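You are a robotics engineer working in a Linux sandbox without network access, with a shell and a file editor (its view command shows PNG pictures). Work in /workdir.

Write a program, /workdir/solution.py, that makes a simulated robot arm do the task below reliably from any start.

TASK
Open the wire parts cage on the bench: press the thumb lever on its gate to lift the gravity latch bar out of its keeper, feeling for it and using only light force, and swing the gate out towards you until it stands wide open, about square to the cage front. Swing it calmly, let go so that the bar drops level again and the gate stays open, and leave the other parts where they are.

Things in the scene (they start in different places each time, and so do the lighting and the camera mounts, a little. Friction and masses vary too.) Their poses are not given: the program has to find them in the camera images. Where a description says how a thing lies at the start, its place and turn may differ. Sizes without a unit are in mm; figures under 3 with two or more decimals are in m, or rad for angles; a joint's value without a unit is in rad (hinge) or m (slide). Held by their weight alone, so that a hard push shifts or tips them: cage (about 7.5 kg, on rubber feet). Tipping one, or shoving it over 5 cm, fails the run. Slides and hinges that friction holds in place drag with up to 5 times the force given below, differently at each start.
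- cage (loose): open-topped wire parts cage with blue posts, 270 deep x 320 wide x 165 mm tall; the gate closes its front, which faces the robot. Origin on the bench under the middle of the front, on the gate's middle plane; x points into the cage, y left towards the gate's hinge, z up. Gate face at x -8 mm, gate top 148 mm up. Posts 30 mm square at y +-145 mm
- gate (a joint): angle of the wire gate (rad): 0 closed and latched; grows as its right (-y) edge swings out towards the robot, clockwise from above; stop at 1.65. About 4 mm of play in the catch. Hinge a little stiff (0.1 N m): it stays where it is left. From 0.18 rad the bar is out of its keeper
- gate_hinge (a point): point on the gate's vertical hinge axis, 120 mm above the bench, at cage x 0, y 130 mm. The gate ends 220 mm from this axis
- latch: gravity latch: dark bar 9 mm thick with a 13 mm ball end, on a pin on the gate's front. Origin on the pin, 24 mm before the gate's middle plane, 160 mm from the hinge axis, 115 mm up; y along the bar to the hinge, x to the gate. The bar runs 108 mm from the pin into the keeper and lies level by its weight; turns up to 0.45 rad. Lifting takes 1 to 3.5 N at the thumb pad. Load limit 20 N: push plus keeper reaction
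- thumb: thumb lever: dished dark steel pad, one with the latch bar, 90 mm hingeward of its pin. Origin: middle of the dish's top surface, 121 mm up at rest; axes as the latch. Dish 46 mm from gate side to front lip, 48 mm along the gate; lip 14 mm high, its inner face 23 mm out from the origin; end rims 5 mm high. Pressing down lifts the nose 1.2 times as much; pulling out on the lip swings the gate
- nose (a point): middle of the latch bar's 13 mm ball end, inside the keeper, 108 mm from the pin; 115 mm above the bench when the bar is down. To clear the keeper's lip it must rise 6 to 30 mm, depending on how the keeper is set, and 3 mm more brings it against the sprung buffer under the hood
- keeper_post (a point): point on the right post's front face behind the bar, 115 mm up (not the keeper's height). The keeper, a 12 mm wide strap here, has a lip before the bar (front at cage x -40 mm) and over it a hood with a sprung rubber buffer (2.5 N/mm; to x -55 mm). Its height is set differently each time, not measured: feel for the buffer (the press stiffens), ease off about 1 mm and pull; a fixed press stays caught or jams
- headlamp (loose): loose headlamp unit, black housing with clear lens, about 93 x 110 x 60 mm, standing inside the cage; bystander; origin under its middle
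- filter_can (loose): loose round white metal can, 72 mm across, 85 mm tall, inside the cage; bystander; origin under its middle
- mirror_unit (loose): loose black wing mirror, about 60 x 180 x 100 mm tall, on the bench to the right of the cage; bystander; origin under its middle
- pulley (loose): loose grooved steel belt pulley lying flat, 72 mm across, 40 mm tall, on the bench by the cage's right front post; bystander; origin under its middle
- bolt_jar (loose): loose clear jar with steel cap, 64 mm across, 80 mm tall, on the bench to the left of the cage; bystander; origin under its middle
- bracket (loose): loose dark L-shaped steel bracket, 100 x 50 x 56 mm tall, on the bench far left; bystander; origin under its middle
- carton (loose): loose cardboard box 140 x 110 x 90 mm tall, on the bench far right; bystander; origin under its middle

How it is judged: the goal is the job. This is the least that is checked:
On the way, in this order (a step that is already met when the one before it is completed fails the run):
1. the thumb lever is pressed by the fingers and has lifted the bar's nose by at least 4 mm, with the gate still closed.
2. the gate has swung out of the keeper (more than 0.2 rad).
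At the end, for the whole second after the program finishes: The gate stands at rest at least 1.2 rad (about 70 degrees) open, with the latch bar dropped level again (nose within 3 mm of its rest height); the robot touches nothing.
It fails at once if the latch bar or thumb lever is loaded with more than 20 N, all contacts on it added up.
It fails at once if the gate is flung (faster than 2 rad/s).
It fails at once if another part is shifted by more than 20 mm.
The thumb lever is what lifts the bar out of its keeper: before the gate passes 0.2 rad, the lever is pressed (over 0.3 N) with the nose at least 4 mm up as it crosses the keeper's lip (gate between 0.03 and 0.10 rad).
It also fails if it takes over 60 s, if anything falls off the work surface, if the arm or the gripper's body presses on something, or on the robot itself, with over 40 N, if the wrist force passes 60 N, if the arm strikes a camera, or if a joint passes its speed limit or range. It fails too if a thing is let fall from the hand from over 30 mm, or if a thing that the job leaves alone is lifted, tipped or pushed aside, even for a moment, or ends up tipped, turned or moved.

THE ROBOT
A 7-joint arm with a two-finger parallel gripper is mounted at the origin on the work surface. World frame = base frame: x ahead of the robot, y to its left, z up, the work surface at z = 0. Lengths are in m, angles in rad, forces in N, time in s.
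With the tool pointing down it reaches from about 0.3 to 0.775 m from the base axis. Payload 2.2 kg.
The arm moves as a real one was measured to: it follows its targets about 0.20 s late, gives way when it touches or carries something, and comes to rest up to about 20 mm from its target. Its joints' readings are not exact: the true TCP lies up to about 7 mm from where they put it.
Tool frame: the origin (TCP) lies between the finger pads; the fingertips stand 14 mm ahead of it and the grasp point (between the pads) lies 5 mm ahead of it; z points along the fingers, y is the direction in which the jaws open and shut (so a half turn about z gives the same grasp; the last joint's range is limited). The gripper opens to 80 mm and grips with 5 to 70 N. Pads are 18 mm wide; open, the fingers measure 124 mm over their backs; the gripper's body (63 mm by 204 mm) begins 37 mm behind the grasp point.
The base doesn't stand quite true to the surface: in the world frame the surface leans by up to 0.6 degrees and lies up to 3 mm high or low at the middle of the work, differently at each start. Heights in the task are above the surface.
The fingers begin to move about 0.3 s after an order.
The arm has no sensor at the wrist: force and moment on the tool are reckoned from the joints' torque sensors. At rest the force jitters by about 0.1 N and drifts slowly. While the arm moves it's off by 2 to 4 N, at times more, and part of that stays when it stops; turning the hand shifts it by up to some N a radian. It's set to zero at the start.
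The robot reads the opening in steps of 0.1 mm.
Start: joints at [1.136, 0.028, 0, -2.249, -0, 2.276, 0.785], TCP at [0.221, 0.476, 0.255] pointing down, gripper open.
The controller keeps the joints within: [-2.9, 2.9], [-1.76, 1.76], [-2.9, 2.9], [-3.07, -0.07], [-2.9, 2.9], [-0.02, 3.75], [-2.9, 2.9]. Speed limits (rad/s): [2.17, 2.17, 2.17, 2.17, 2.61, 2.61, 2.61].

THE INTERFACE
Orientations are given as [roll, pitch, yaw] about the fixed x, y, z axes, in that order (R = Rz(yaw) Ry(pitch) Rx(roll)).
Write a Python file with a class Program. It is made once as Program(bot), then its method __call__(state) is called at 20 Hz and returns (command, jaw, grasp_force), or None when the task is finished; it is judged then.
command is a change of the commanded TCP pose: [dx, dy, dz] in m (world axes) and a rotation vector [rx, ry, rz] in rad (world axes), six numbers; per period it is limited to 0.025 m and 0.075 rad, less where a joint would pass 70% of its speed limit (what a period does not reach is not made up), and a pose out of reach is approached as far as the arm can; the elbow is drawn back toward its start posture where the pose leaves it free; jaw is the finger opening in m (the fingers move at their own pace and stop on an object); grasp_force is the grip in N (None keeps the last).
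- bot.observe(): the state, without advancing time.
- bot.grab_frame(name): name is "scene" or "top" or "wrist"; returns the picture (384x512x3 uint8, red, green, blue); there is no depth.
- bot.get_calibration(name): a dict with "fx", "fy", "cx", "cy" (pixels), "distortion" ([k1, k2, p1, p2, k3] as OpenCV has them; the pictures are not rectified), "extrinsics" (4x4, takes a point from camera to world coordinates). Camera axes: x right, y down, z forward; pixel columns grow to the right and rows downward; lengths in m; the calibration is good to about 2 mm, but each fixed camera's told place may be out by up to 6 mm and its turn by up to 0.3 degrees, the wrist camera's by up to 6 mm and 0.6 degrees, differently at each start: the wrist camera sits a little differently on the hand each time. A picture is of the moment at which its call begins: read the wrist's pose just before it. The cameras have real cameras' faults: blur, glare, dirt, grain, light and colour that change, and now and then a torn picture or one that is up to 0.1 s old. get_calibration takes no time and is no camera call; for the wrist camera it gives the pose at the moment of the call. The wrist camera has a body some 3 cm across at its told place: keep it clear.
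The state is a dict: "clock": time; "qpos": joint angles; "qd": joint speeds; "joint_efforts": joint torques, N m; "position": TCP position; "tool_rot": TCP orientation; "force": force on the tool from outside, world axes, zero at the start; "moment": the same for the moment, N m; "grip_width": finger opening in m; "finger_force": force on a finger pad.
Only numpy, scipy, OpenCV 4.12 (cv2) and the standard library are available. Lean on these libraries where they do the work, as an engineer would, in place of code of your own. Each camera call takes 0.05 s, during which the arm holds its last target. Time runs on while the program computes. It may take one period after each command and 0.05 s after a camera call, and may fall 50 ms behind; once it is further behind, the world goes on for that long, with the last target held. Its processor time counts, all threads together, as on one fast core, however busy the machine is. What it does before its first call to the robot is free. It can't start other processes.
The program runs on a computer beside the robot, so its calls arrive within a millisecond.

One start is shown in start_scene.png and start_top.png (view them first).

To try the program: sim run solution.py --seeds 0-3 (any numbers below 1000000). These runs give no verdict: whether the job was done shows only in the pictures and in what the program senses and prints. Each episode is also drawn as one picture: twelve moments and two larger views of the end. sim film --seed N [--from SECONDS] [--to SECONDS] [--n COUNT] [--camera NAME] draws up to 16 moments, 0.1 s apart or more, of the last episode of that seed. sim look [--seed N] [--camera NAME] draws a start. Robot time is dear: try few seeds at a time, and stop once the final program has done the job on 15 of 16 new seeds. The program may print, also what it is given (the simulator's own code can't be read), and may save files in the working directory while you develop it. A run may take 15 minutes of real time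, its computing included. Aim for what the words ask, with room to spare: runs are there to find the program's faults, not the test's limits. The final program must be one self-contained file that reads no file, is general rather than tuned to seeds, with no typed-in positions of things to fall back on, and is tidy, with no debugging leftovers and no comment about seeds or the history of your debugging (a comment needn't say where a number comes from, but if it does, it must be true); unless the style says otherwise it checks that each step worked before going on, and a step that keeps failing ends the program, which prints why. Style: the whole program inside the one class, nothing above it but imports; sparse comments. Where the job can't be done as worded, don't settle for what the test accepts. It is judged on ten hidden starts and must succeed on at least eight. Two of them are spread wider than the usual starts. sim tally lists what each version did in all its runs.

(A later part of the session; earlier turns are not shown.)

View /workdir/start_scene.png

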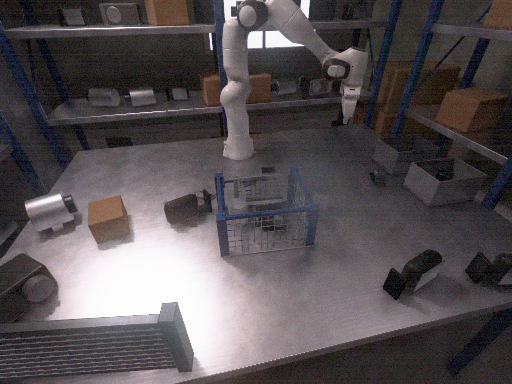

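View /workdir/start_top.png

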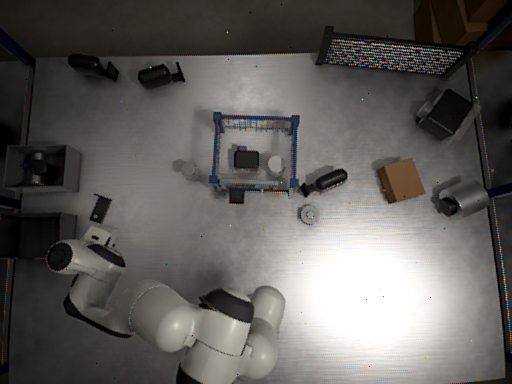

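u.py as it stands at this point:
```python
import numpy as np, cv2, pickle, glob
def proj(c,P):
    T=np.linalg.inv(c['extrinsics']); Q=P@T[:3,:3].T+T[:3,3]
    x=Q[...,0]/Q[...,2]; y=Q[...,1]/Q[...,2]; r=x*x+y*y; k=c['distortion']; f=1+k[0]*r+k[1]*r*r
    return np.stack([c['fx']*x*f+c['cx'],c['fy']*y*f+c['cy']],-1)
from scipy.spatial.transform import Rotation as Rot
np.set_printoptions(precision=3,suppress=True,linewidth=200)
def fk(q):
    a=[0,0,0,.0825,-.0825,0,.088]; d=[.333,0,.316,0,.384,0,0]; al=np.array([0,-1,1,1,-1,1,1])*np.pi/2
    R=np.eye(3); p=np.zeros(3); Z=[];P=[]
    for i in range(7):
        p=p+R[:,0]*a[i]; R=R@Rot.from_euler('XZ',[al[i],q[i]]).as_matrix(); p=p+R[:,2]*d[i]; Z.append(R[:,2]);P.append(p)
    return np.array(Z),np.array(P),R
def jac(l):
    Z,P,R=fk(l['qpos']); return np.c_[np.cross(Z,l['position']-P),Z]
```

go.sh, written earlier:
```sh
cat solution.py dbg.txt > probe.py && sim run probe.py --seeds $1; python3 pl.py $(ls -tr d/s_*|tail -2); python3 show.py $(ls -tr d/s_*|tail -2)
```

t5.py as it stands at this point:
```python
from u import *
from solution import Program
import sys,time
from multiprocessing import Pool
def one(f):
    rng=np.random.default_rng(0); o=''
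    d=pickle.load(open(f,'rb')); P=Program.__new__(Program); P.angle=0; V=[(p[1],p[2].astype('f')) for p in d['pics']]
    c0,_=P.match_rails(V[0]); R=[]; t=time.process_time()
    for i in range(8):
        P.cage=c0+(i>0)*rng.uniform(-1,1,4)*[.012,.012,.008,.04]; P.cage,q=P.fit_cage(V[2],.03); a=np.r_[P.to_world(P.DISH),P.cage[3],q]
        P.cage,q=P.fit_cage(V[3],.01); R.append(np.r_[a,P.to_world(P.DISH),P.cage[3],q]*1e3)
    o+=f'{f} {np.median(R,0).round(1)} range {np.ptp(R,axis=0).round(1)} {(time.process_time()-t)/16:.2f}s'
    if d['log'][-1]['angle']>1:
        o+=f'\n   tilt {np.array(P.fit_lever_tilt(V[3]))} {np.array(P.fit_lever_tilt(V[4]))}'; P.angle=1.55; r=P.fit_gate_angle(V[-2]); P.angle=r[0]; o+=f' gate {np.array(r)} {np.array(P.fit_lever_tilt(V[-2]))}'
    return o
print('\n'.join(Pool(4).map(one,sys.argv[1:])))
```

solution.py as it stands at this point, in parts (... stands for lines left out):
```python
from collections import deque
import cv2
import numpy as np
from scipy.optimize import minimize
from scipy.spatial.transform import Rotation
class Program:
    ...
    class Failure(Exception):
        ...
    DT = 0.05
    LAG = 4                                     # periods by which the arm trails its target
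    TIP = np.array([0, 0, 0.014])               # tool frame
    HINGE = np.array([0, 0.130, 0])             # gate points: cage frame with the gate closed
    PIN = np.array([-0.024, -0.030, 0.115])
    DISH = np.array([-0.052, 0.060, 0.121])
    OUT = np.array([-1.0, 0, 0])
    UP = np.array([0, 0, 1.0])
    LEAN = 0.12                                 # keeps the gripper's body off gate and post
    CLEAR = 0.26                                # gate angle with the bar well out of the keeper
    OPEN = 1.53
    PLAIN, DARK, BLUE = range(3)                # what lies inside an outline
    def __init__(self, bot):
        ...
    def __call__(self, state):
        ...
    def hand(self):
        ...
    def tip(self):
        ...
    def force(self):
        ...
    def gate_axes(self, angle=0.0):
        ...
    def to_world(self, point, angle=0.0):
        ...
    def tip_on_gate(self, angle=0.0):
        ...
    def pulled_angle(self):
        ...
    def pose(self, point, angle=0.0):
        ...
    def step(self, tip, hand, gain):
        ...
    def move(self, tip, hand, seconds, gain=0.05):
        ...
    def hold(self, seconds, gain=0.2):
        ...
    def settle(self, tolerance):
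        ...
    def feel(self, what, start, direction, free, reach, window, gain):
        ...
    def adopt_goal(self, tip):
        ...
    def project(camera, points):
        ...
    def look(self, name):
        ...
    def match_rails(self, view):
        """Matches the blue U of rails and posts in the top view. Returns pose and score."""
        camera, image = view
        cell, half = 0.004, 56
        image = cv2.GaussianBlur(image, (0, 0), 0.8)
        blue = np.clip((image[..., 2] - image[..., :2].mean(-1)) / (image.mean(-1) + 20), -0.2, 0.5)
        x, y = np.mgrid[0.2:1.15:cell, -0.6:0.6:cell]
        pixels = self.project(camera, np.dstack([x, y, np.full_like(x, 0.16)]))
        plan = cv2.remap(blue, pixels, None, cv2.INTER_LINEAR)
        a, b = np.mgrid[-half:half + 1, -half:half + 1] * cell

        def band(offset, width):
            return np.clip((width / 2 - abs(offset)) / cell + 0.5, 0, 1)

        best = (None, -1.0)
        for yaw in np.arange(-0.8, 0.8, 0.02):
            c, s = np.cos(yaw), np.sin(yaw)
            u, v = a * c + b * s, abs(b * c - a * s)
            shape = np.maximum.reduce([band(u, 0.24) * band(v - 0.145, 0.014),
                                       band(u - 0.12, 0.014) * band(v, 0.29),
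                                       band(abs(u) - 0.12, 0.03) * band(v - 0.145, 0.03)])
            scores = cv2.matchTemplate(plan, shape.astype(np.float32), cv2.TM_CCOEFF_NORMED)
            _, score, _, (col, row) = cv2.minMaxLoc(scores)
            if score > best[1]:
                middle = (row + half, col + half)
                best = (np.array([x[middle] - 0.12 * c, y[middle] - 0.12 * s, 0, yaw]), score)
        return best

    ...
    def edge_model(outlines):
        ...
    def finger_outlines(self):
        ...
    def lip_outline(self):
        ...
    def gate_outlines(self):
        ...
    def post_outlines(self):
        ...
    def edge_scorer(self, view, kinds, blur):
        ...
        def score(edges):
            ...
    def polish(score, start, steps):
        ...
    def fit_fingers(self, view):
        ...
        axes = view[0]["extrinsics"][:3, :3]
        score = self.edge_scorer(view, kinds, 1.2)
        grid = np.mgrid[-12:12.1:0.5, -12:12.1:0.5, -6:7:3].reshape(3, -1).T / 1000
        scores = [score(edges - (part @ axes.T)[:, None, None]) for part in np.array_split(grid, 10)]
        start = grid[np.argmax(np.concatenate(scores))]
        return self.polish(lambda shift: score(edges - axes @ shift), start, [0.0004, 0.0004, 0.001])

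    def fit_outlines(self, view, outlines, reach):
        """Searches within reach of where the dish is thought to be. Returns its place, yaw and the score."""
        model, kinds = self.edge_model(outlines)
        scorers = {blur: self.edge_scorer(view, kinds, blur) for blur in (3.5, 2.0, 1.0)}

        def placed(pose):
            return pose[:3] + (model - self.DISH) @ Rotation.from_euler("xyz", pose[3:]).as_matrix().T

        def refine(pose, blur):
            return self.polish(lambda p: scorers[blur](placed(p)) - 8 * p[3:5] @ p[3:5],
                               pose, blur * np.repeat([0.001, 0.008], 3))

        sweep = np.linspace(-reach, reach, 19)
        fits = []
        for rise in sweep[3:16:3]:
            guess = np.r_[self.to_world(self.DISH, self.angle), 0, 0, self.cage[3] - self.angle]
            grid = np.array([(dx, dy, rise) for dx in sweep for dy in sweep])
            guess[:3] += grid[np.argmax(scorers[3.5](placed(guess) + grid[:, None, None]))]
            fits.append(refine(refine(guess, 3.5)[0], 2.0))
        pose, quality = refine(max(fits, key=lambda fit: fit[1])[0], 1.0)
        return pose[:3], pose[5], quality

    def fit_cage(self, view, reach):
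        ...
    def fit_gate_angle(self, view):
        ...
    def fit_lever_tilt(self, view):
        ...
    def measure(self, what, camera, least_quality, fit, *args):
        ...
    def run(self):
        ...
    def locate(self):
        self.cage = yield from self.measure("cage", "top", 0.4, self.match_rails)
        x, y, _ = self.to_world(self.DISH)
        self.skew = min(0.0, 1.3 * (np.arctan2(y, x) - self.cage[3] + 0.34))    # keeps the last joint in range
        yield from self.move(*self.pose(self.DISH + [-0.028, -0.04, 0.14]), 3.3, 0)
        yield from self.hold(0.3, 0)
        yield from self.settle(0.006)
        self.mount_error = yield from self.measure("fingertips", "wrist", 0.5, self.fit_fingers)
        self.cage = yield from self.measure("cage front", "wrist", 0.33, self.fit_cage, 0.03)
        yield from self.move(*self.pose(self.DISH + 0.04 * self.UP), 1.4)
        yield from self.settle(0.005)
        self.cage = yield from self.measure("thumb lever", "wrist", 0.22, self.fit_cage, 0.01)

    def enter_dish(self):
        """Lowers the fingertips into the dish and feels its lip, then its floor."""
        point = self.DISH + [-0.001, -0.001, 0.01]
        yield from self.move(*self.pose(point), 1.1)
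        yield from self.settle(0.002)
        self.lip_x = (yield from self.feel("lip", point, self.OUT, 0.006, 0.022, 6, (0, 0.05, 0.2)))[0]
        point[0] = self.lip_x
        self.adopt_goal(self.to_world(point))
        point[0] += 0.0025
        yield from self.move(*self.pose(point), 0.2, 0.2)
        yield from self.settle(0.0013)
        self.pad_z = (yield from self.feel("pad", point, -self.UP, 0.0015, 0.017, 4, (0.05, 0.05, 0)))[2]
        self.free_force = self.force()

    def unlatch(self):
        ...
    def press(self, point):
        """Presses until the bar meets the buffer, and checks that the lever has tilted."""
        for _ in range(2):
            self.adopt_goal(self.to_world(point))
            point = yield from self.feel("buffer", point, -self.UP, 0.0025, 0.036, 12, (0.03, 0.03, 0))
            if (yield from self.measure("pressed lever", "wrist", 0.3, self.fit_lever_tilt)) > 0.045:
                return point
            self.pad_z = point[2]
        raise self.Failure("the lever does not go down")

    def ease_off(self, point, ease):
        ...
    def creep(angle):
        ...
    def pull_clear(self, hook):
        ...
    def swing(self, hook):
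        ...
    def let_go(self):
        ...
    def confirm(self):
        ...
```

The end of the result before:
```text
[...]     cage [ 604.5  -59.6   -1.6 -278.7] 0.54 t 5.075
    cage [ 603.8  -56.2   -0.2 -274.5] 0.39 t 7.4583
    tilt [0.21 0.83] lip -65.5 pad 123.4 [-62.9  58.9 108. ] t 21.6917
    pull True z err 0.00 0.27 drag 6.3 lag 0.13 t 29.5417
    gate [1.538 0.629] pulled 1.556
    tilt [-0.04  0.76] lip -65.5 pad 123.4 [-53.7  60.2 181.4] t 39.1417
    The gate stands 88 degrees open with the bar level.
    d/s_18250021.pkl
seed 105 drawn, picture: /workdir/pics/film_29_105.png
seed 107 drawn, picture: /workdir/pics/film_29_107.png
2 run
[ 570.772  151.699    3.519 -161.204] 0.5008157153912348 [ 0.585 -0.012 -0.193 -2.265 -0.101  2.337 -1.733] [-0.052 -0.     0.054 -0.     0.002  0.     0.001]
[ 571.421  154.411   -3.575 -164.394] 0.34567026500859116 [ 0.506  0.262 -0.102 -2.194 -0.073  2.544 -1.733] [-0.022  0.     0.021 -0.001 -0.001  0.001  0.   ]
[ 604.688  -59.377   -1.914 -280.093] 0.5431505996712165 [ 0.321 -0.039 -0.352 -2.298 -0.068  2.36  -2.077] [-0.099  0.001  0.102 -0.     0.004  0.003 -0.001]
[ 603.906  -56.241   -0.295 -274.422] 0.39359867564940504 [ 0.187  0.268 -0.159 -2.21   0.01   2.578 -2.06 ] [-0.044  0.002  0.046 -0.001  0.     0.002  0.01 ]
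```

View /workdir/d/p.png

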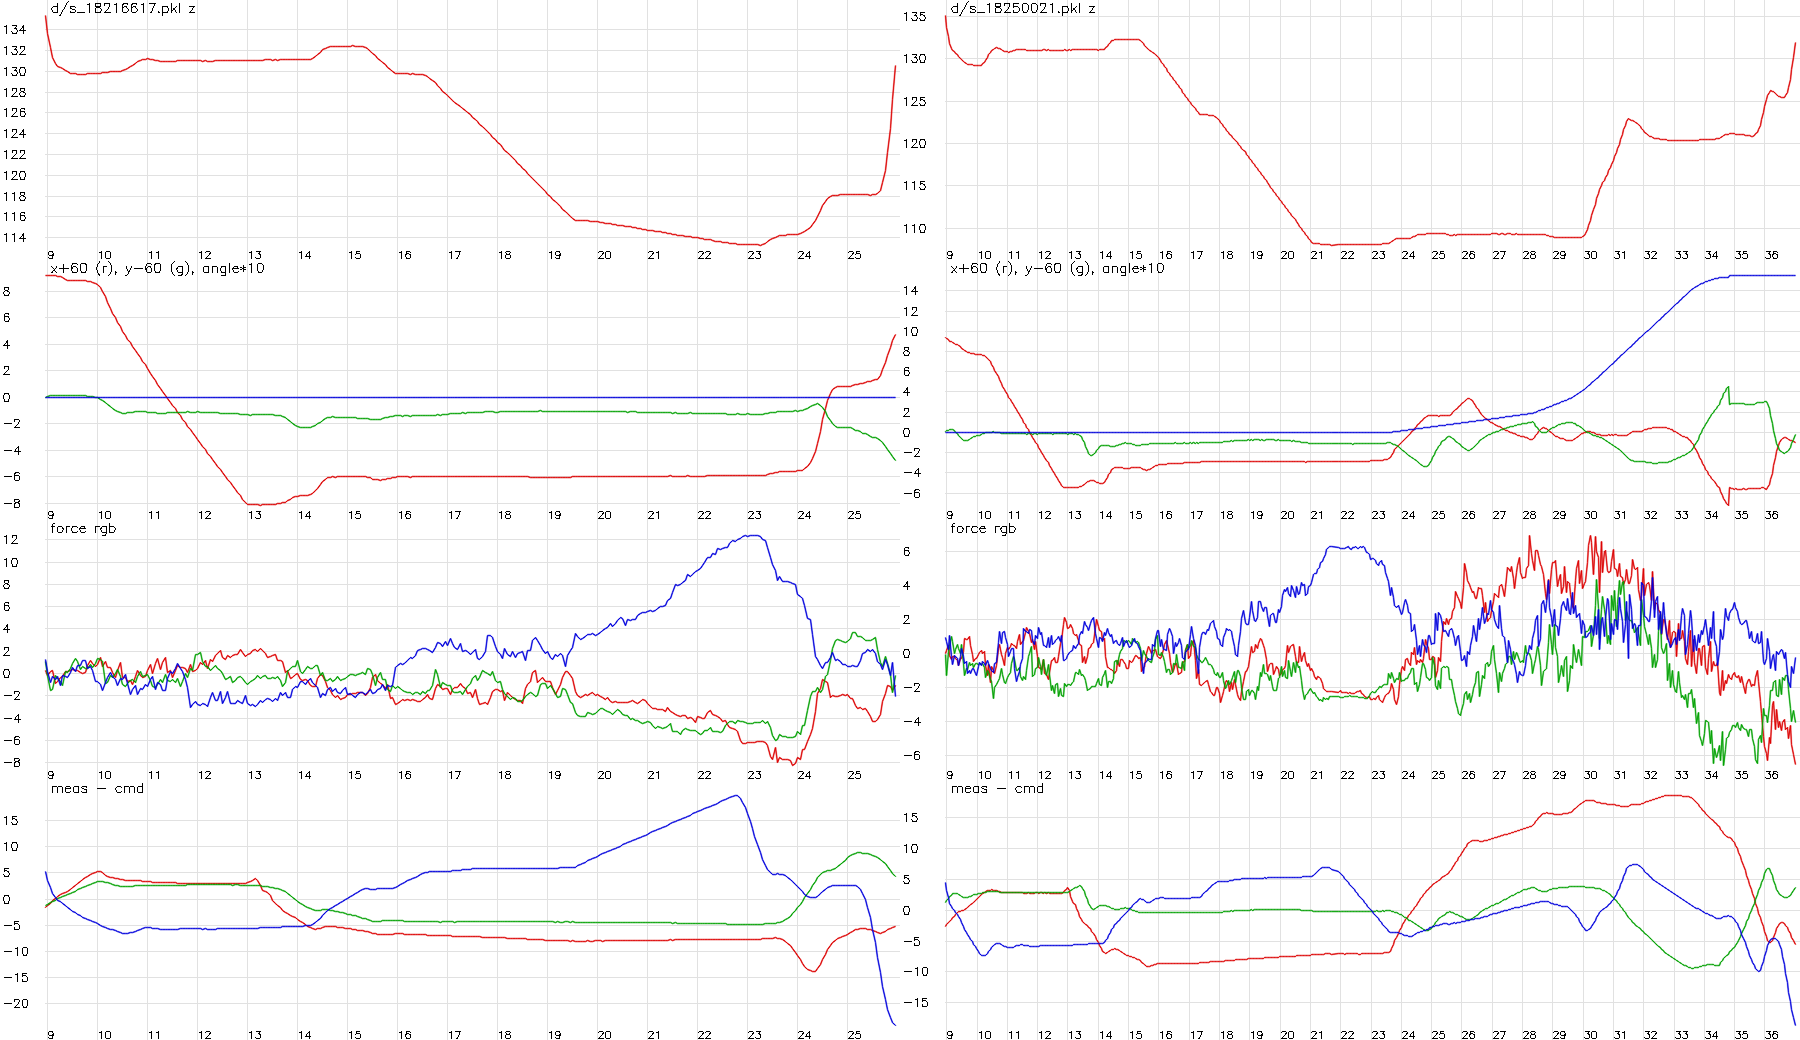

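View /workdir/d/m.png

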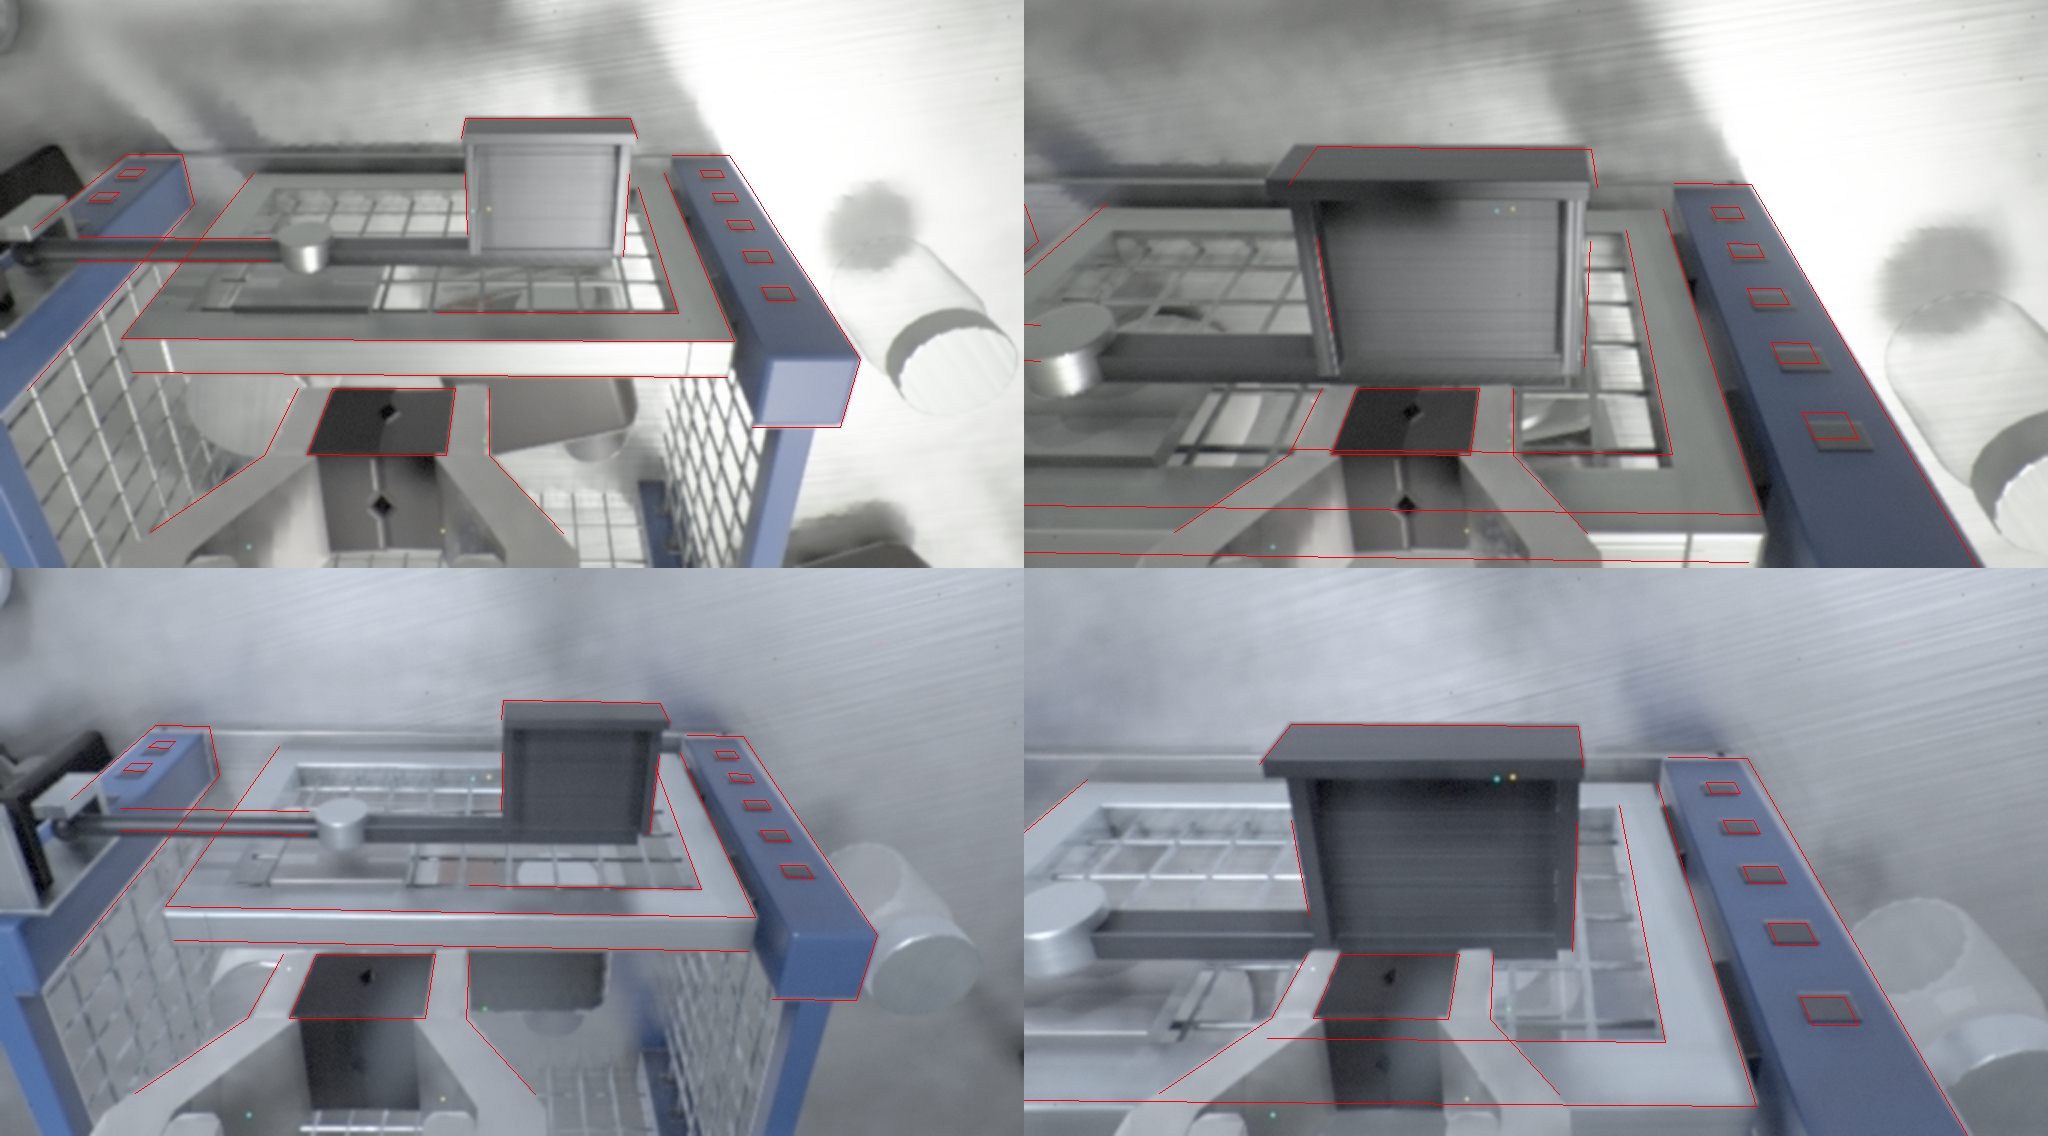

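```bash
cd /workdir; python3 - <<'E'
s=open('solution.py').read()
def rep(a,b):
    global s
    assert a in s,a; s=s.replace(a,b)
rep('''outlines, reach):
        """Searches within reach of where the dish is thought to be. Returns its place, yaw and the score."""
''','''outlines, reach):
        """Searches within reach of where the dish is thought to be. Returns its place, yaw and the score.

        Height and tilt show only weakly in one view, so they are drawn towards the present estimate.
        """
        believed = np.r_[self.to_world(self.DISH, self.angle), 0, 0, self.cage[3] - self.angle]
        spread = np.array([2 * reach, 0.35, 0.35])
''')
rep("- 8 * p[3:5] @ p[3:5],","- np.sum(((p - believed)[2:5] / spread) ** 2),")
rep("            guess = np.r_[self.to_world(self.DISH, self.angle), 0, 0, self.cage[3] - self.angle]\n","            guess = believed.copy()\n")
rep('''            fits.append(refine(refine(guess, 3.5)[0], 2.0))
        pose, quality = refine(max(fits, key=lambda fit: fit[1])[0], 1.0)
''','''            for blur in scorers:
                guess, quality = refine(guess, blur)
            fits.append((guess, quality))
        pose, quality = max(fits, key=lambda fit: fit[1])
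''')
rep("        point[0] += 0.0025\n","        point += [0.0025, 0, 0.002]\n")
rep("yield from self.settle(0.0013)","yield from self.settle(0.0015)")
rep('''0.0015, 0.017, 4, (0.05, 0.05, 0)))[2]
''','''0.001, 0.045, 4, (0.05, 0.05, 0)))[2]
        tilt = yield from self.measure("resting lever", "wrist", 0.3, self.fit_lever_tilt)
        if tilt > 0.06:                         # the lever gave way unfelt: go back up to its rest height
            self.pad_z += tilt * self.PRESS_ARM
            point[2] = self.pad_z
            self.adopt_goal(self.tip())
            yield from self.move(*self.pose(point), 1.5, (0.05, 0.05, 0.2))
''')
rep("    CLEAR = ","    PRESS_ARM = 0.075                           # from the pin to the fingertips' nearer edge\n    CLEAR = ")
open('solution.py','w').write(s)
E
sed -i "s/    if d\['log'\]\[-1\]\['angle'\]>1:/    if 0:/" t5.py; python3 t5.py d/s_159* d/s_160* d/s_171* d/s_18*
for s in $(seq 20 51); do f=$(sim look --seed $s --camera top | sed 's/picture: //'); cp $f d/t_$s.png; done
python3 -c "
from u import *
from solution import Program
P=Program.__new__(Program); c=pickle.load(open(glob.glob('d/p_*')[0],'rb'))['top'][0]; O=[]
for s in range(20,52):
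    im=cv2.imread('d/t_%d.png'%s); P.cage,q=P.match_rails((c,im[...,::-1].astype('f')))
    uv=P.project(c,P.to_world(np.array([[0,.145,.16],[.24,.145,.16],[.24,-.145,.16],[0,-.145,.16]]))).astype('i4')
    m=im.copy(); x,y,w,h=cv2.boundingRect(uv); m[y-12:y+h+22,x-12:x+w+12]=np.median(im[100:250,150:350],(0,1))
    print(s,P.cage,round(q,2),'without cage',round(P.match_rails((c,m[...,::-1].astype('f')))[1],2))
    for p in uv: cv2.circle(im,p,2,(0,0,255),-1)
    O.append(im[50:250,140:370])
cv2.imwrite('d/m.png',np.vstack([np.hstack(O[i:i+8]) for i in range(0,32,8)]))"
```

View /workdir/d/m.png

```text
d/s_15910193.pkl [524.2  58.2 124.  183.2 598.  521.6  61.1 123.7 184.6 433.7] range [  1.1   1.2   7.8  23.3 156.3   1.4   0.1   3.6   3.1  49.2] 0.71s
d/s_15911150.pkl [ 576.4  181.2  120.5 -112.6  619.3  573.7  183.6  120.6 -111.1  447. ] range [ 0.6  0.1  2.   3.9 29.7  0.3  0.1  0.4  1.2  3.6] 0.71s
d/s_16030131.pkl [447.2  14.  117.2 298.4 482.  444.8  19.3 116.4 294.9 361.2] range [ 0.7  0.8  1.7  3.8 42.6  0.3  0.1  0.5  1.1  9.9] 0.72s
d/s_16036802.pkl [515.8  11.3 121.7  57.6 484.9 513.7  13.5 121.7  63.8 325. ] range [ 0.4  0.2  1.7  1.4 14.7  0.3  0.1  0.4  0.5  3.8] 0.70s
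d/s_16062768.pkl [ 581.5  107.2  123.4 -222.   558.3  578.7  109.6  123.9 -217.4  418.4] range [  0.7   0.6   4.3  23.1 130.4   0.7   0.2   1.3   3.3  20.2] 0.68s
d/s_16064483.pkl [ 576.9  181.1  120.2 -112.5  612.9  573.7  183.7  119.8 -112.4  445.5] range [ 0.9  0.2  1.2  1.4 19.   0.3  0.1  0.5  1.1  3.2] 0.68s
d/s_17151887.pkl [446.2  14.  118.2 298.4 485.5 443.8  19.7 117.7 293.8 385.1] range [ 0.3  0.3  0.6  1.6 33.2  0.1  0.1  0.1  1.1  1.2] 0.72s
d/s_17153492.pkl [515.5  11.4 121.8  57.3 488.4 513.8  13.3 121.5  66.7 330.6] range [ 0.5  0.2  1.8  0.9 14.2  0.1  0.   0.3  0.8  1.7] 0.68s
d/s_17156587.pkl [602.2  91.7 118.2  63.8 578.2 599.8  94.3 118.1  68.1 450.1] range [ 1.2  0.5  1.4  2.7 33.1  0.1  0.   0.1  0.6  1.7] 0.71s
d/s_17159610.pkl [493.7 -45.5 123.7 129.5 541.6 492.4 -42.6 124.4 136.3 408.2] range [ 0.3  0.4  1.8  2.7 10.2  0.4  0.   0.6  1.7  3.3] 0.73s
d/s_18216617.pkl [ 529.1  219.3  124.5 -161.4  500.1  526.5  221.8  125.  -160.4  346.6] range [ 0.4  0.1  0.7  0.8 11.7  0.1  0.   0.1  0.5  2.2] 0.75s
d/s_18250021.pkl [ 571.    12.6  119.4 -279.4  536.9  570.3   15.5  120.4 -274.   390.1] range [ 0.4  0.2  2.6  2.6 34.5  0.4  0.2  0.7  1.1  1.7] 0.72s
20 [ 0.654 -0.076  0.     0.2  ] 0.74 without cage 0.23
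21 [ 0.53  -0.049  0.    -0.16 ] 0.78 without cage 0.17
22 [ 0.581 -0.171  0.    -0.38 ] 0.77 without cage 0.16
23 [ 0.532  0.009  0.    -0.04 ] 0.58 without cage 0.17
24 [ 0.515 -0.097  0.    -0.44 ] 0.87 without cage 0.15
25 [ 0.543 -0.089  0.    -0.44 ] 0.7 without cage 0.16
26 [ 0.521 -0.048  0.     0.1  ] 0.79 without cage 0.22
27 [ 0.535 -0.064  0.    -0.34 ] 0.71 without cage 0.38
28 [ 0.604  0.15   0.    -0.08 ] 0.68 without cage 0.21
29 [ 0.534 -0.136  0.    -0.2  ] 0.84 without cage 0.14
30 [ 0.604  0.027  0.    -0.06 ] 0.82 without cage 0.18
31 [ 0.65  -0.052  0.     0.2  ] 0.66 without cage 0.2
32 [ 0.572 -0.042  0.     0.02 ] 0.84 without cage 0.25
33 [ 0.696  0.05   0.    -0.08 ] 0.77 without cage 0.16
34 [ 0.568 -0.002  0.    -0.02 ] 0.77 without cage 0.17
35 [ 0.595 -0.079  0.    -0.24 ] 0.78 without cage 0.17
36 [ 0.689 -0.032  0.    -0.1  ] 0.45 without cage 0.2
37 [0.608 0.061 0.    0.26 ] 0.82 without cage 0.17
38 [ 0.616 -0.112  0.     0.   ] 0.72 without cage 0.14
39 [ 0.586  0.076  0.    -0.2  ] 0.74 without cage 0.21
40 [ 0.527 -0.034  0.    -0.22 ] 0.83 without cage 0.24
41 [ 0.592 -0.022  0.     0.36 ] 0.52 without cage 0.17
42 [ 0.54   0.003  0.    -0.06 ] 0.65 without cage 0.18
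43 [ 0.572 -0.094  0.    -0.02 ] 0.84 without cage 0.18
44 [0.635 0.046 0.    0.22 ] 0.81 without cage 0.19
45 [ 0.572 -0.115  0.    -0.04 ] 0.86 without cage 0.17
46 [ 0.547 -0.14   0.    -0.34 ] 0.76 without cage 0.18
47 [ 0.662  0.019  0.    -0.16 ] 0.64 without cage 0.2
48 [ 0.576 -0.099  0.    -0.04 ] 0.85 without cage 0.14
49 [0.592 0.024 0.    0.   ] 0.76 without cage 0.22
50 [0.545 0.11  0.    0.12 ] 0.83 without cage 0.34
51 [ 0.6   -0.094  0.    -0.58 ] 0.82 without cage 0.29
```

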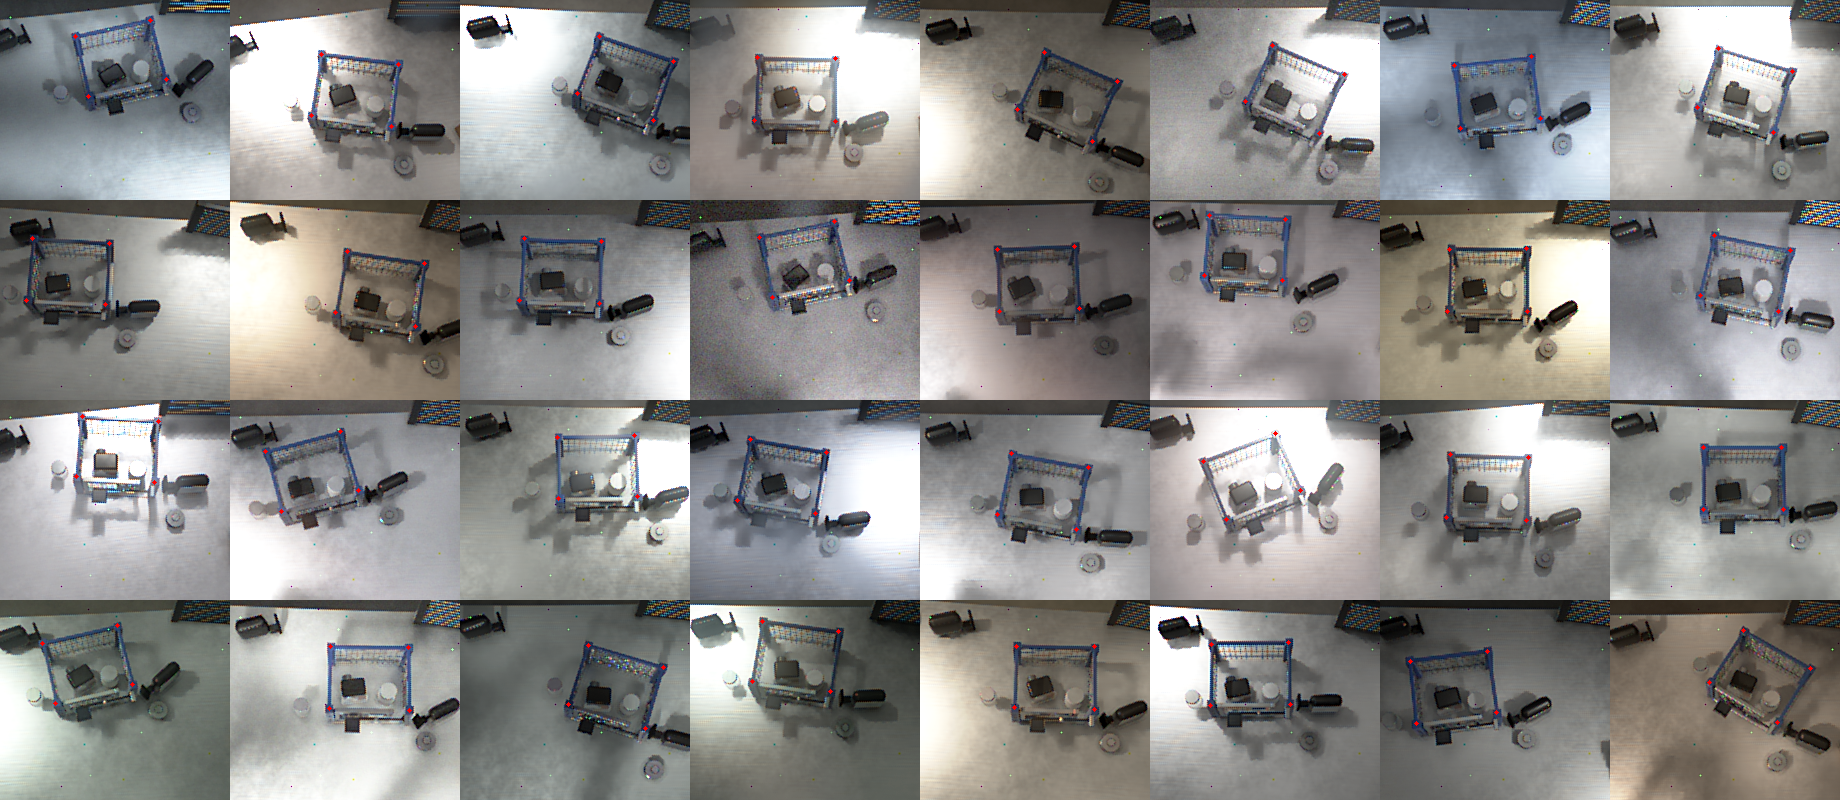

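```bash
cd /workdir; python3 - <<'E'
s=open('solution.py').read()
def rep(a,b):
    global s
    assert a in s,a; s=s.replace(a,b)
rep("np.arange(-0.8, 0.8, 0.02)","np.arange(-1.0, 1.0, 0.02)")
rep('''            if score > best[1]:
                middle = (row + half, col + half)
''','''            middle = (row + half, col + half)
            faces_robot = abs(yaw - np.arctan2(y[middle], x[middle])) < np.pi / 4
            if faces_robot and score > best[1]:
''')
rep('"top", 0.4,','"top", 0.3,')
rep('''        self.cage = yield from self.measure("cage front"''','''        for _ in range(2):
            self.cage = yield from self.measure("cage front"''')
open('solution.py','w').write(s)
E
sh go.sh 105,36,41,51
```

```text
seed 105: ran (41.45 s, 1.55 s of it while the program computed)
  peaks (forces smoothed over 0.04 s; joint_speed as a share of its limit): {'wrist_N': 7.1, 'joint_speed': 0.45}
  printed:
    rails [ 573.5  163.1    0.  -160. ] 0.53
    fingers [-4.1 -1.9  2.3] 0.78
    cage [ 570.6  151.8    3.5 -161.7] 0.49 t 5.1083
    cage [ 570.5  151.8    3.7 -161.2] 0.5 t 5.8417
    cage [ 568.1  154.3    4.2 -159.9] 0.35 t 8.275
    tilt [0.   0.81] lip -65.5 pad 122.0 [-64.3  58.1 122. ] t 18.6167
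    tilt [0.2  0.68] lip -65.5 pad 122.0 [-64.4  58.2 108.2] t 22.7167
    pull True z err -0.30 0.38 drag 3.4 lag 0.10 t 30.175
    gate [1.571 0.606] pulled 1.55
    tilt [-0.03  0.76] lip -65.5 pad 122.0 [-50.5  58.  181.5] t 39.9083
    The gate stands 90 degrees open with the bar level.
    d/s_19036572.pkl
seed 36: ran (42.54 s, 1.54 s of it while the program computed)
  peaks (forces smoothed over 0.04 s; joint_speed as a share of its limit): {'wrist_N': 7.14, 'joint_speed': 0.55}
  printed:
    rails [ 674.4  -56.2    0.  -200. ] 0.48
    fingers [-1.2 -2.  -2. ] 0.8
    cage [ 681.8  -62.6    0.4 -193.6] 0.55 t 5.0583
    cage [ 681.6  -62.7    1.  -193.2] 0.55 t 5.8
    cage [ 680.4  -59.3    2.1 -192.4] 0.36 t 8.2083
    tilt [0.   0.86] lip -64.1 pad 122.9 [-62.1  58.8 122.9] t 18.4833
    tilt [0.27 0.83] lip -64.1 pad 122.9 [-62.2  58.2 104. ] t 24.0417
    pull True z err 0.00 0.18 drag 2.8 lag 0.12 t 31.35
    gate [1.532 0.57 ] pulled 1.554
    tilt [-0.06  0.77] lip -64.1 pad 122.9 [-53.5  60.1 182.2] t 41.0
    The gate stands 88 degrees open with the bar level.
    d/s_19035322.pkl
seed 41: ran (43.48 s, 1.63 s of it while the program computed)
  peaks (forces smoothed over 0.04 s; joint_speed as a share of its limit): {'wrist_N': 7.81, 'joint_speed': 0.62}
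  printed:
    rails [564.6 -16.5   0.  380. ] 0.52
    fingers [ 1.7 -0.6  5.5] 0.74
    cage [577.3 -22.    2.4 368.3] 0.52 t 5.0583
    cage [577.3 -22.1   2.7 368.8] 0.52 t 5.8
    cage [574.5 -20.6   2.8 371.7] 0.36 t 8.2417
    tilt [0.02 0.87] lip -64.3 pad 122.4 [-62.9  59.5 122.4] t 18.65
    tilt [0.29 0.84] lip -64.3 pad 122.4 [-62.6  58.3 100.6] t 24.4667
    pull True z err -0.22 0.16 drag 7.5 lag 0.14 t 32.275
    gate [1.501 0.575] pulled 1.55
    tilt [0.   0.76] lip -64.3 pad 122.4 [-56.6  60.8 182.5] t 41.9333
    The gate stands 86 degrees open with the bar level.
    d/s_19040690.pkl
seed 51: ran (43.64 s, 1.64 s of it while the program computed)
  peaks (forces smoothed over 0.04 s; joint_speed as a share of its limit): {'wrist_N': 5.71, 'joint_speed': 0.46}
  printed:
    rails [ 607.6  -82.2    0.  -580. ] 0.83
    fingers [ 3.1 -0.5 -5.5] 0.78
    cage [ 609.9  -92.1    1.5 -596.9] 0.58 t 5.0583
    cage [ 610.   -92.     1.5 -596.3] 0.58 t 5.7833
    cage [ 608.3  -88.8    2.5 -595.5] 0.41 t 8.225
    tilt [0.01 0.78] lip -64.3 pad 131.9 [-63.8  57.6 131.7] t 16.05
    tilt [0.01 0.77] lip -64.3 pad 131.9 [-62.8  57.2 120.3] t 19.5
    tilt [0.29 0.76] lip -64.3 pad 120.4 [-62.7  56.6 100.1] t 24.9
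    pull True z err -0.45 0.37 drag 4.0 lag 0.08 t 32.3667
    gate [1.551 0.603] pulled 1.547
    tilt [0.01 0.79] lip -64.3 pad 120.4 [-51.4  59.  181.8] t 42.0833
    The gate stands 89 degrees open with the bar level.
    d/s_19040751.pkl
seed 36 drawn, picture: /workdir/pics/film_33_36.png
seed 41 drawn, picture: /workdir/pics/film_33_41.png
seed 51 drawn, picture: /workdir/pics/film_33_51.png
seed 105 drawn, picture: /workdir/pics/film_33_105.png
4 run
```

```bash
cd /workdir; python3 - <<'E'
s=open('solution.py').read()
def rep(a,b):
    global s
    assert a in s,a; s=s.replace(a,b)
rep('''            if (yield from self.measure("pressed lever", "wrist", 0.3, self.fit_lever_tilt)) > 0.045:
                return point
            self.pad_z = point[2]
''','''            tilt = yield from self.measure("pressed lever", "wrist", 0.3, self.fit_lever_tilt)
            self.pad_z = min(self.pad_z, point[2] + max(tilt, 0.0) * self.PRESS_ARM + 0.002)
            if tilt > 0.045:
                return point
''')
rep("0.0025, 0.036","0.0025, 0.042"); rep("(8.5 if","(9.5 if")
open('solution.py','w').write(s)
E
rm d/f*.txt; for r in 200-203 204-207 208-211 212-215; do sim run solution.py --seeds $r | tee d/f_$r.txt | grep -v -e drawn -e printed; [ $(grep -c 'degrees open' d/f_$r.txt) = 4 ] || break; done
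python3 -c "
import cv2,glob,re,numpy as np
F=sorted(re.findall(r'seed (\d+) drawn, picture: (\S+)',''.join(open(f).read() for f in glob.glob('d/f*.txt'))))
I=[cv2.putText(cv2.resize(cv2.imread(p)[675:],(660,248),interpolation=cv2.INTER_AREA),s,(120,20),0,.6,(0,0,255),2) for s,p in F]
while len(I)%3: I.append(I[0]*0)
cv2.imwrite('d/e.png',np.vstack([np.hstack(I[i:i+3]) for i in range(0,len(I),3)]))"; sim tally | tail -4
```

View /workdir/d/e.png

```text
seed 200: ran (42.98 s, 1.48 s of it while the program computed)
  peaks (forces smoothed over 0.04 s; joint_speed as a share of its limit): {'wrist_N': 5.6, 'joint_speed': 0.55}
    The gate stands 88 degrees open with the bar level.
seed 201: ran (43.5 s, 1.45 s of it while the program computed)
  peaks (forces smoothed over 0.04 s; joint_speed as a share of its limit): {'wrist_N': 8.42, 'joint_speed': 0.6}
    The gate stands 88 degrees open with the bar level.
seed 202: ran (41.37 s, 1.42 s of it while the program computed)
  peaks (forces smoothed over 0.04 s; joint_speed as a share of its limit): {'wrist_N': 8.0, 'joint_speed': 0.52}
    The gate stands 90 degrees open with the bar level.
seed 203: ran (40.77 s, 1.32 s of it while the program computed)
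  peaks (forces smoothed over 0.04 s; joint_speed as a share of its limit): {'wrist_N': 5.29, 'joint_speed': 0.46}
    The gate stands 89 degrees open with the bar level.
4 run
seed 204: ran (40.53 s, 1.52 s of it while the program computed)
  peaks (forces smoothed over 0.04 s; joint_speed as a share of its limit): {'wrist_N': 5.19, 'joint_speed': 0.58}
    The gate stands 86 degrees open with the bar level.
seed 205: ran (42.41 s, 1.51 s of it while the program computed)
  peaks (forces smoothed over 0.04 s; joint_speed as a share of its limit): {'wrist_N': 6.36, 'joint_speed': 0.55}
    The gate stands 89 degrees open with the bar level.
seed 206: ran (43.03 s, 1.48 s of it while the program computed)
  peaks (forces smoothed over 0.04 s; joint_speed as a share of its limit): {'wrist_N': 5.01, 'joint_speed': 0.58}
    The gate stands 87 degrees open with the bar level.
seed 207: ran (43.37 s, 1.42 s of it while the program computed)
  peaks (forces smoothed over 0.04 s; joint_speed as a share of its limit): {'wrist_N': 7.36, 'joint_speed': 0.55}
    The gate stands 88 degrees open with the bar level.
4 run
seed 208: ran (43.35 s, 1.5 s of it while the program computed)
  peaks (forces smoothed over 0.04 s; joint_speed as a share of its limit): {'wrist_N': 7.4, 'joint_speed': 0.46}
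    The gate stands 89 degrees open with the bar level.
seed 209: ran (40.81 s, 1.56 s of it while the program computed)
  peaks (forces smoothed over 0.04 s; joint_speed as a share of its limit): {'wrist_N': 6.12, 'joint_speed': 0.39}
    The gate stands 89 degrees open with the bar level.
seed 210: ran (39.48 s, 1.48 s of it while the program computed)
  peaks (forces smoothed over 0.04 s; joint_speed as a share of its limit): {'wrist_N': 5.3, 'joint_speed': 0.45}
    The gate stands 88 degrees open with the bar level.
seed 211: ran (40.68 s, 1.48 s of it while the program computed)
  peaks (forces smoothed over 0.04 s; joint_speed as a share of its limit): {'wrist_N': 6.09, 'joint_speed': 0.62}
    The gate stands 87 degrees open with the bar level.
4 run
seed 212: ran (41.2 s, 1.5 s of it while the program computed)
  peaks (forces smoothed over 0.04 s; joint_speed as a share of its limit): {'wrist_N': 7.93, 'joint_speed': 0.52}
    The gate stands 89 degrees open with the bar level.
seed 213: ran (41.33 s, 1.43 s of it while the program computed)
  peaks (forces smoothed over 0.04 s; joint_speed as a share of its limit): {'wrist_N': 6.1, 'joint_speed': 0.52}
    The gate stands 86 degrees open with the bar level.
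seed 214: ran (41.69 s, 1.44 s of it while the program computed)
  peaks (forces smoothed over 0.04 s; joint_speed as a share of its limit): {'wrist_N': 4.59, 'joint_speed': 0.62}
    The gate stands 87 degrees open with the bar level.
seed 215: ran (41.98 s, 1.48 s of it while the program computed)
  peaks (forces smoothed over 0.04 s; joint_speed as a share of its limit): {'wrist_N': 5.48, 'joint_speed': 0.62}
    The gate stands 85 degrees open with the bar level.
4 run
version 10, solution.py: 8 runs, on seeds 100-107; peak wrist force 14 N, highest fall 0 mm, largest shift of a thing to be left alone 0 mm
version 11, probe.py: 2 runs, on seeds 105,107; peak wrist force 15 N, highest fall 0 mm, largest shift of a thing to be left alone 0 mm
version 12, probe.py: 4 runs, on seeds 36,41,51,105; peak wrist force 8 N, highest fall 0 mm, largest shift of a thing to be left alone 0 mm
version 13, solution.py as it stands: 16 runs, on seeds 200-215; peak wrist force 8 N, highest fall 0 mm, largest shift of a thing to be left alone 0 mm
```

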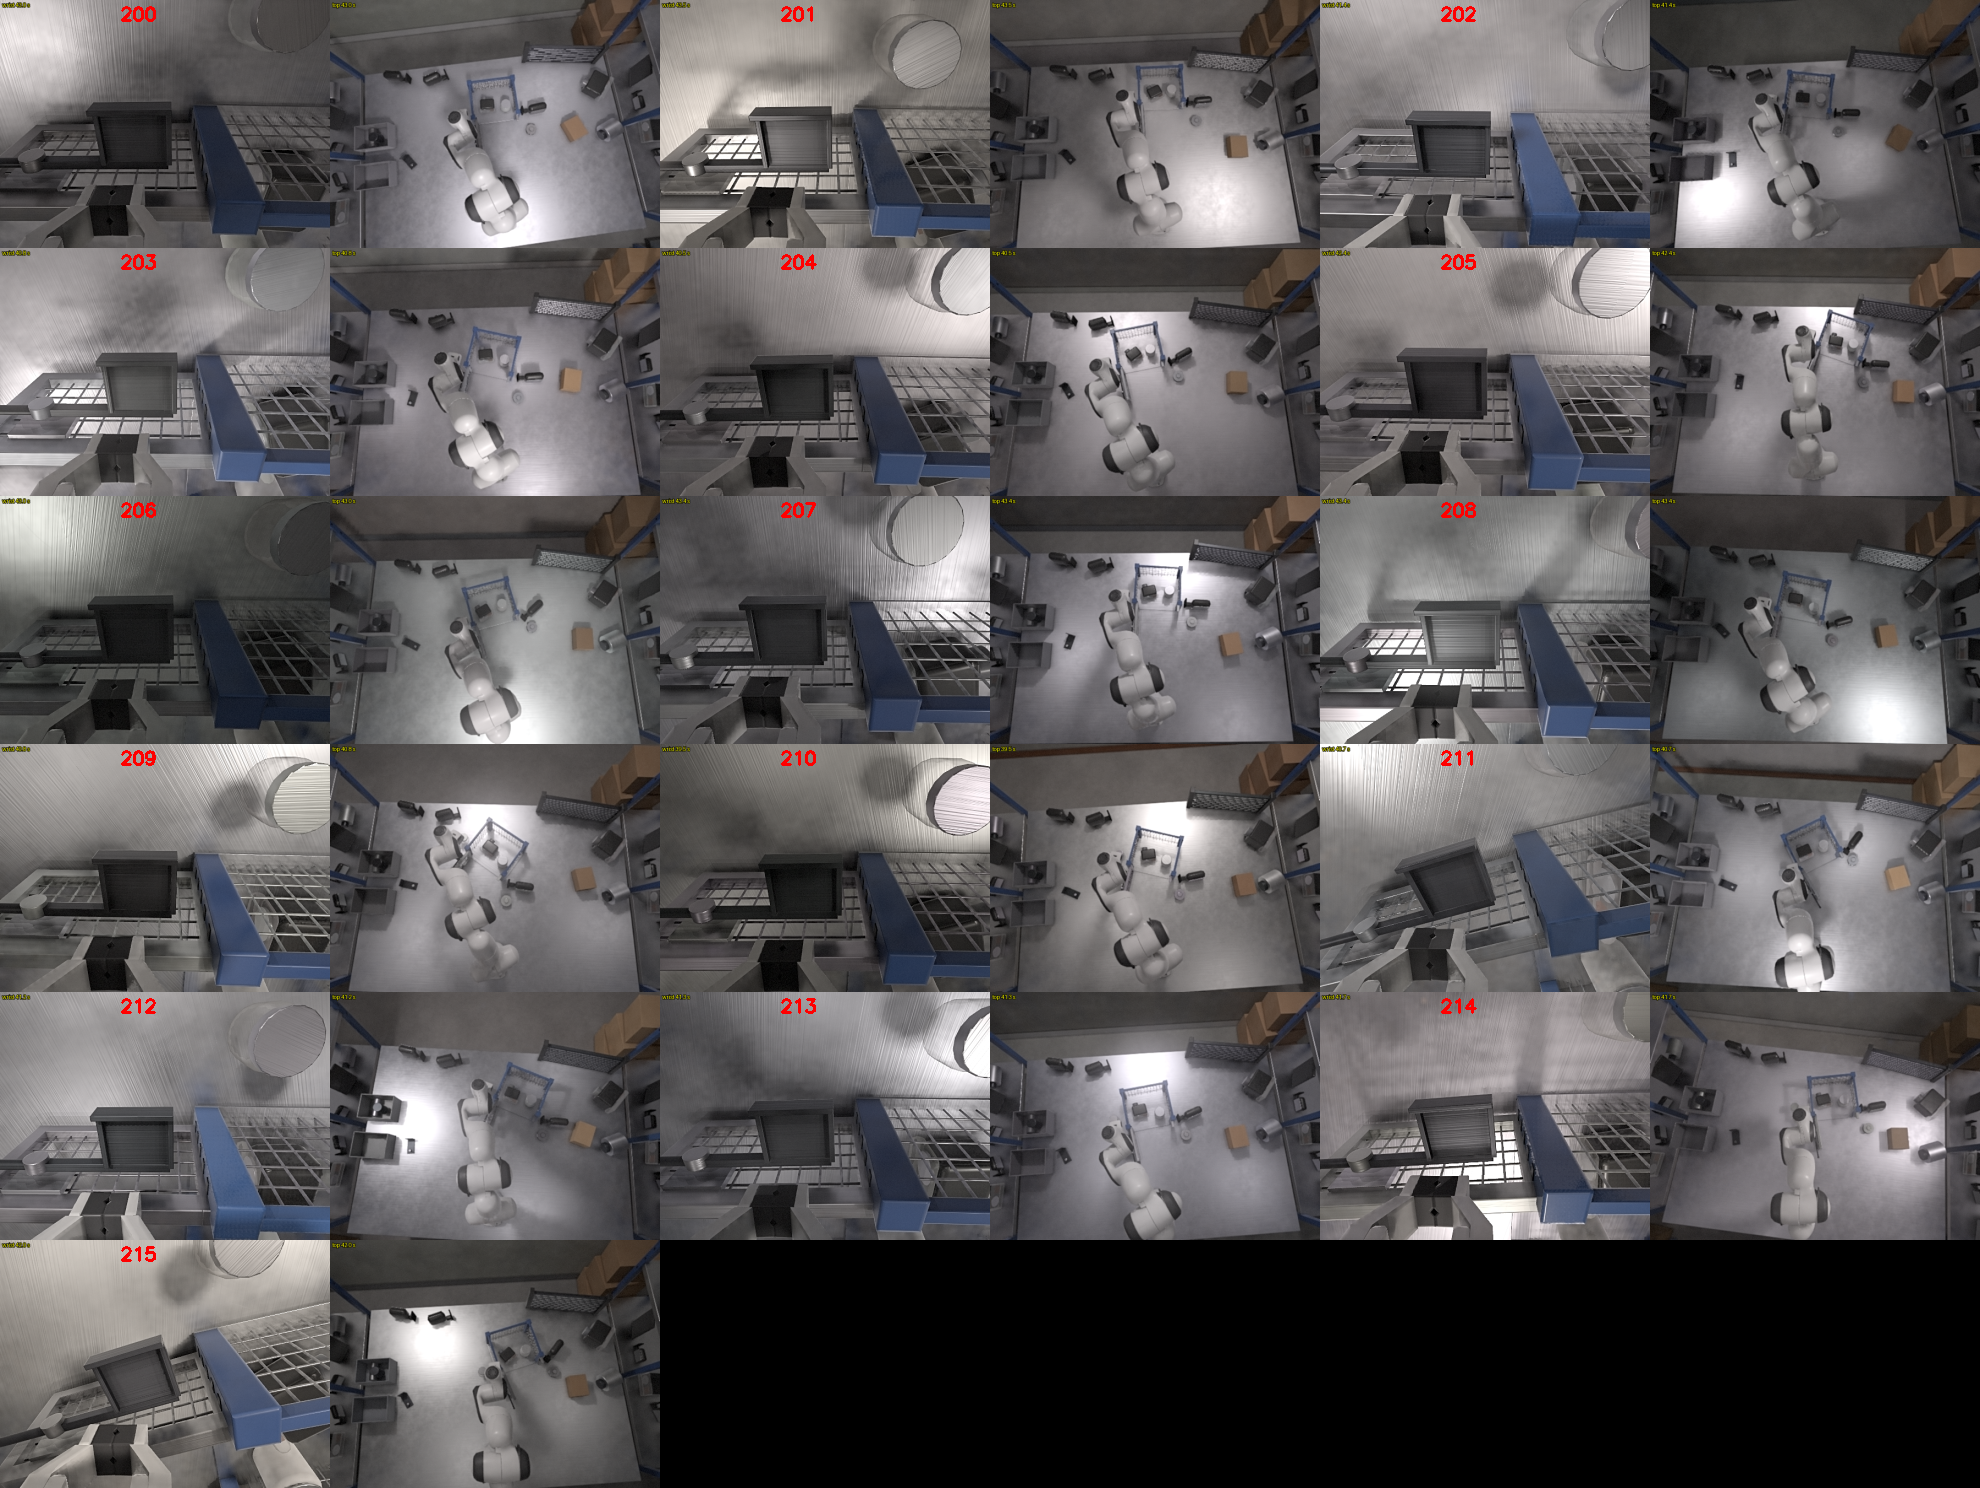

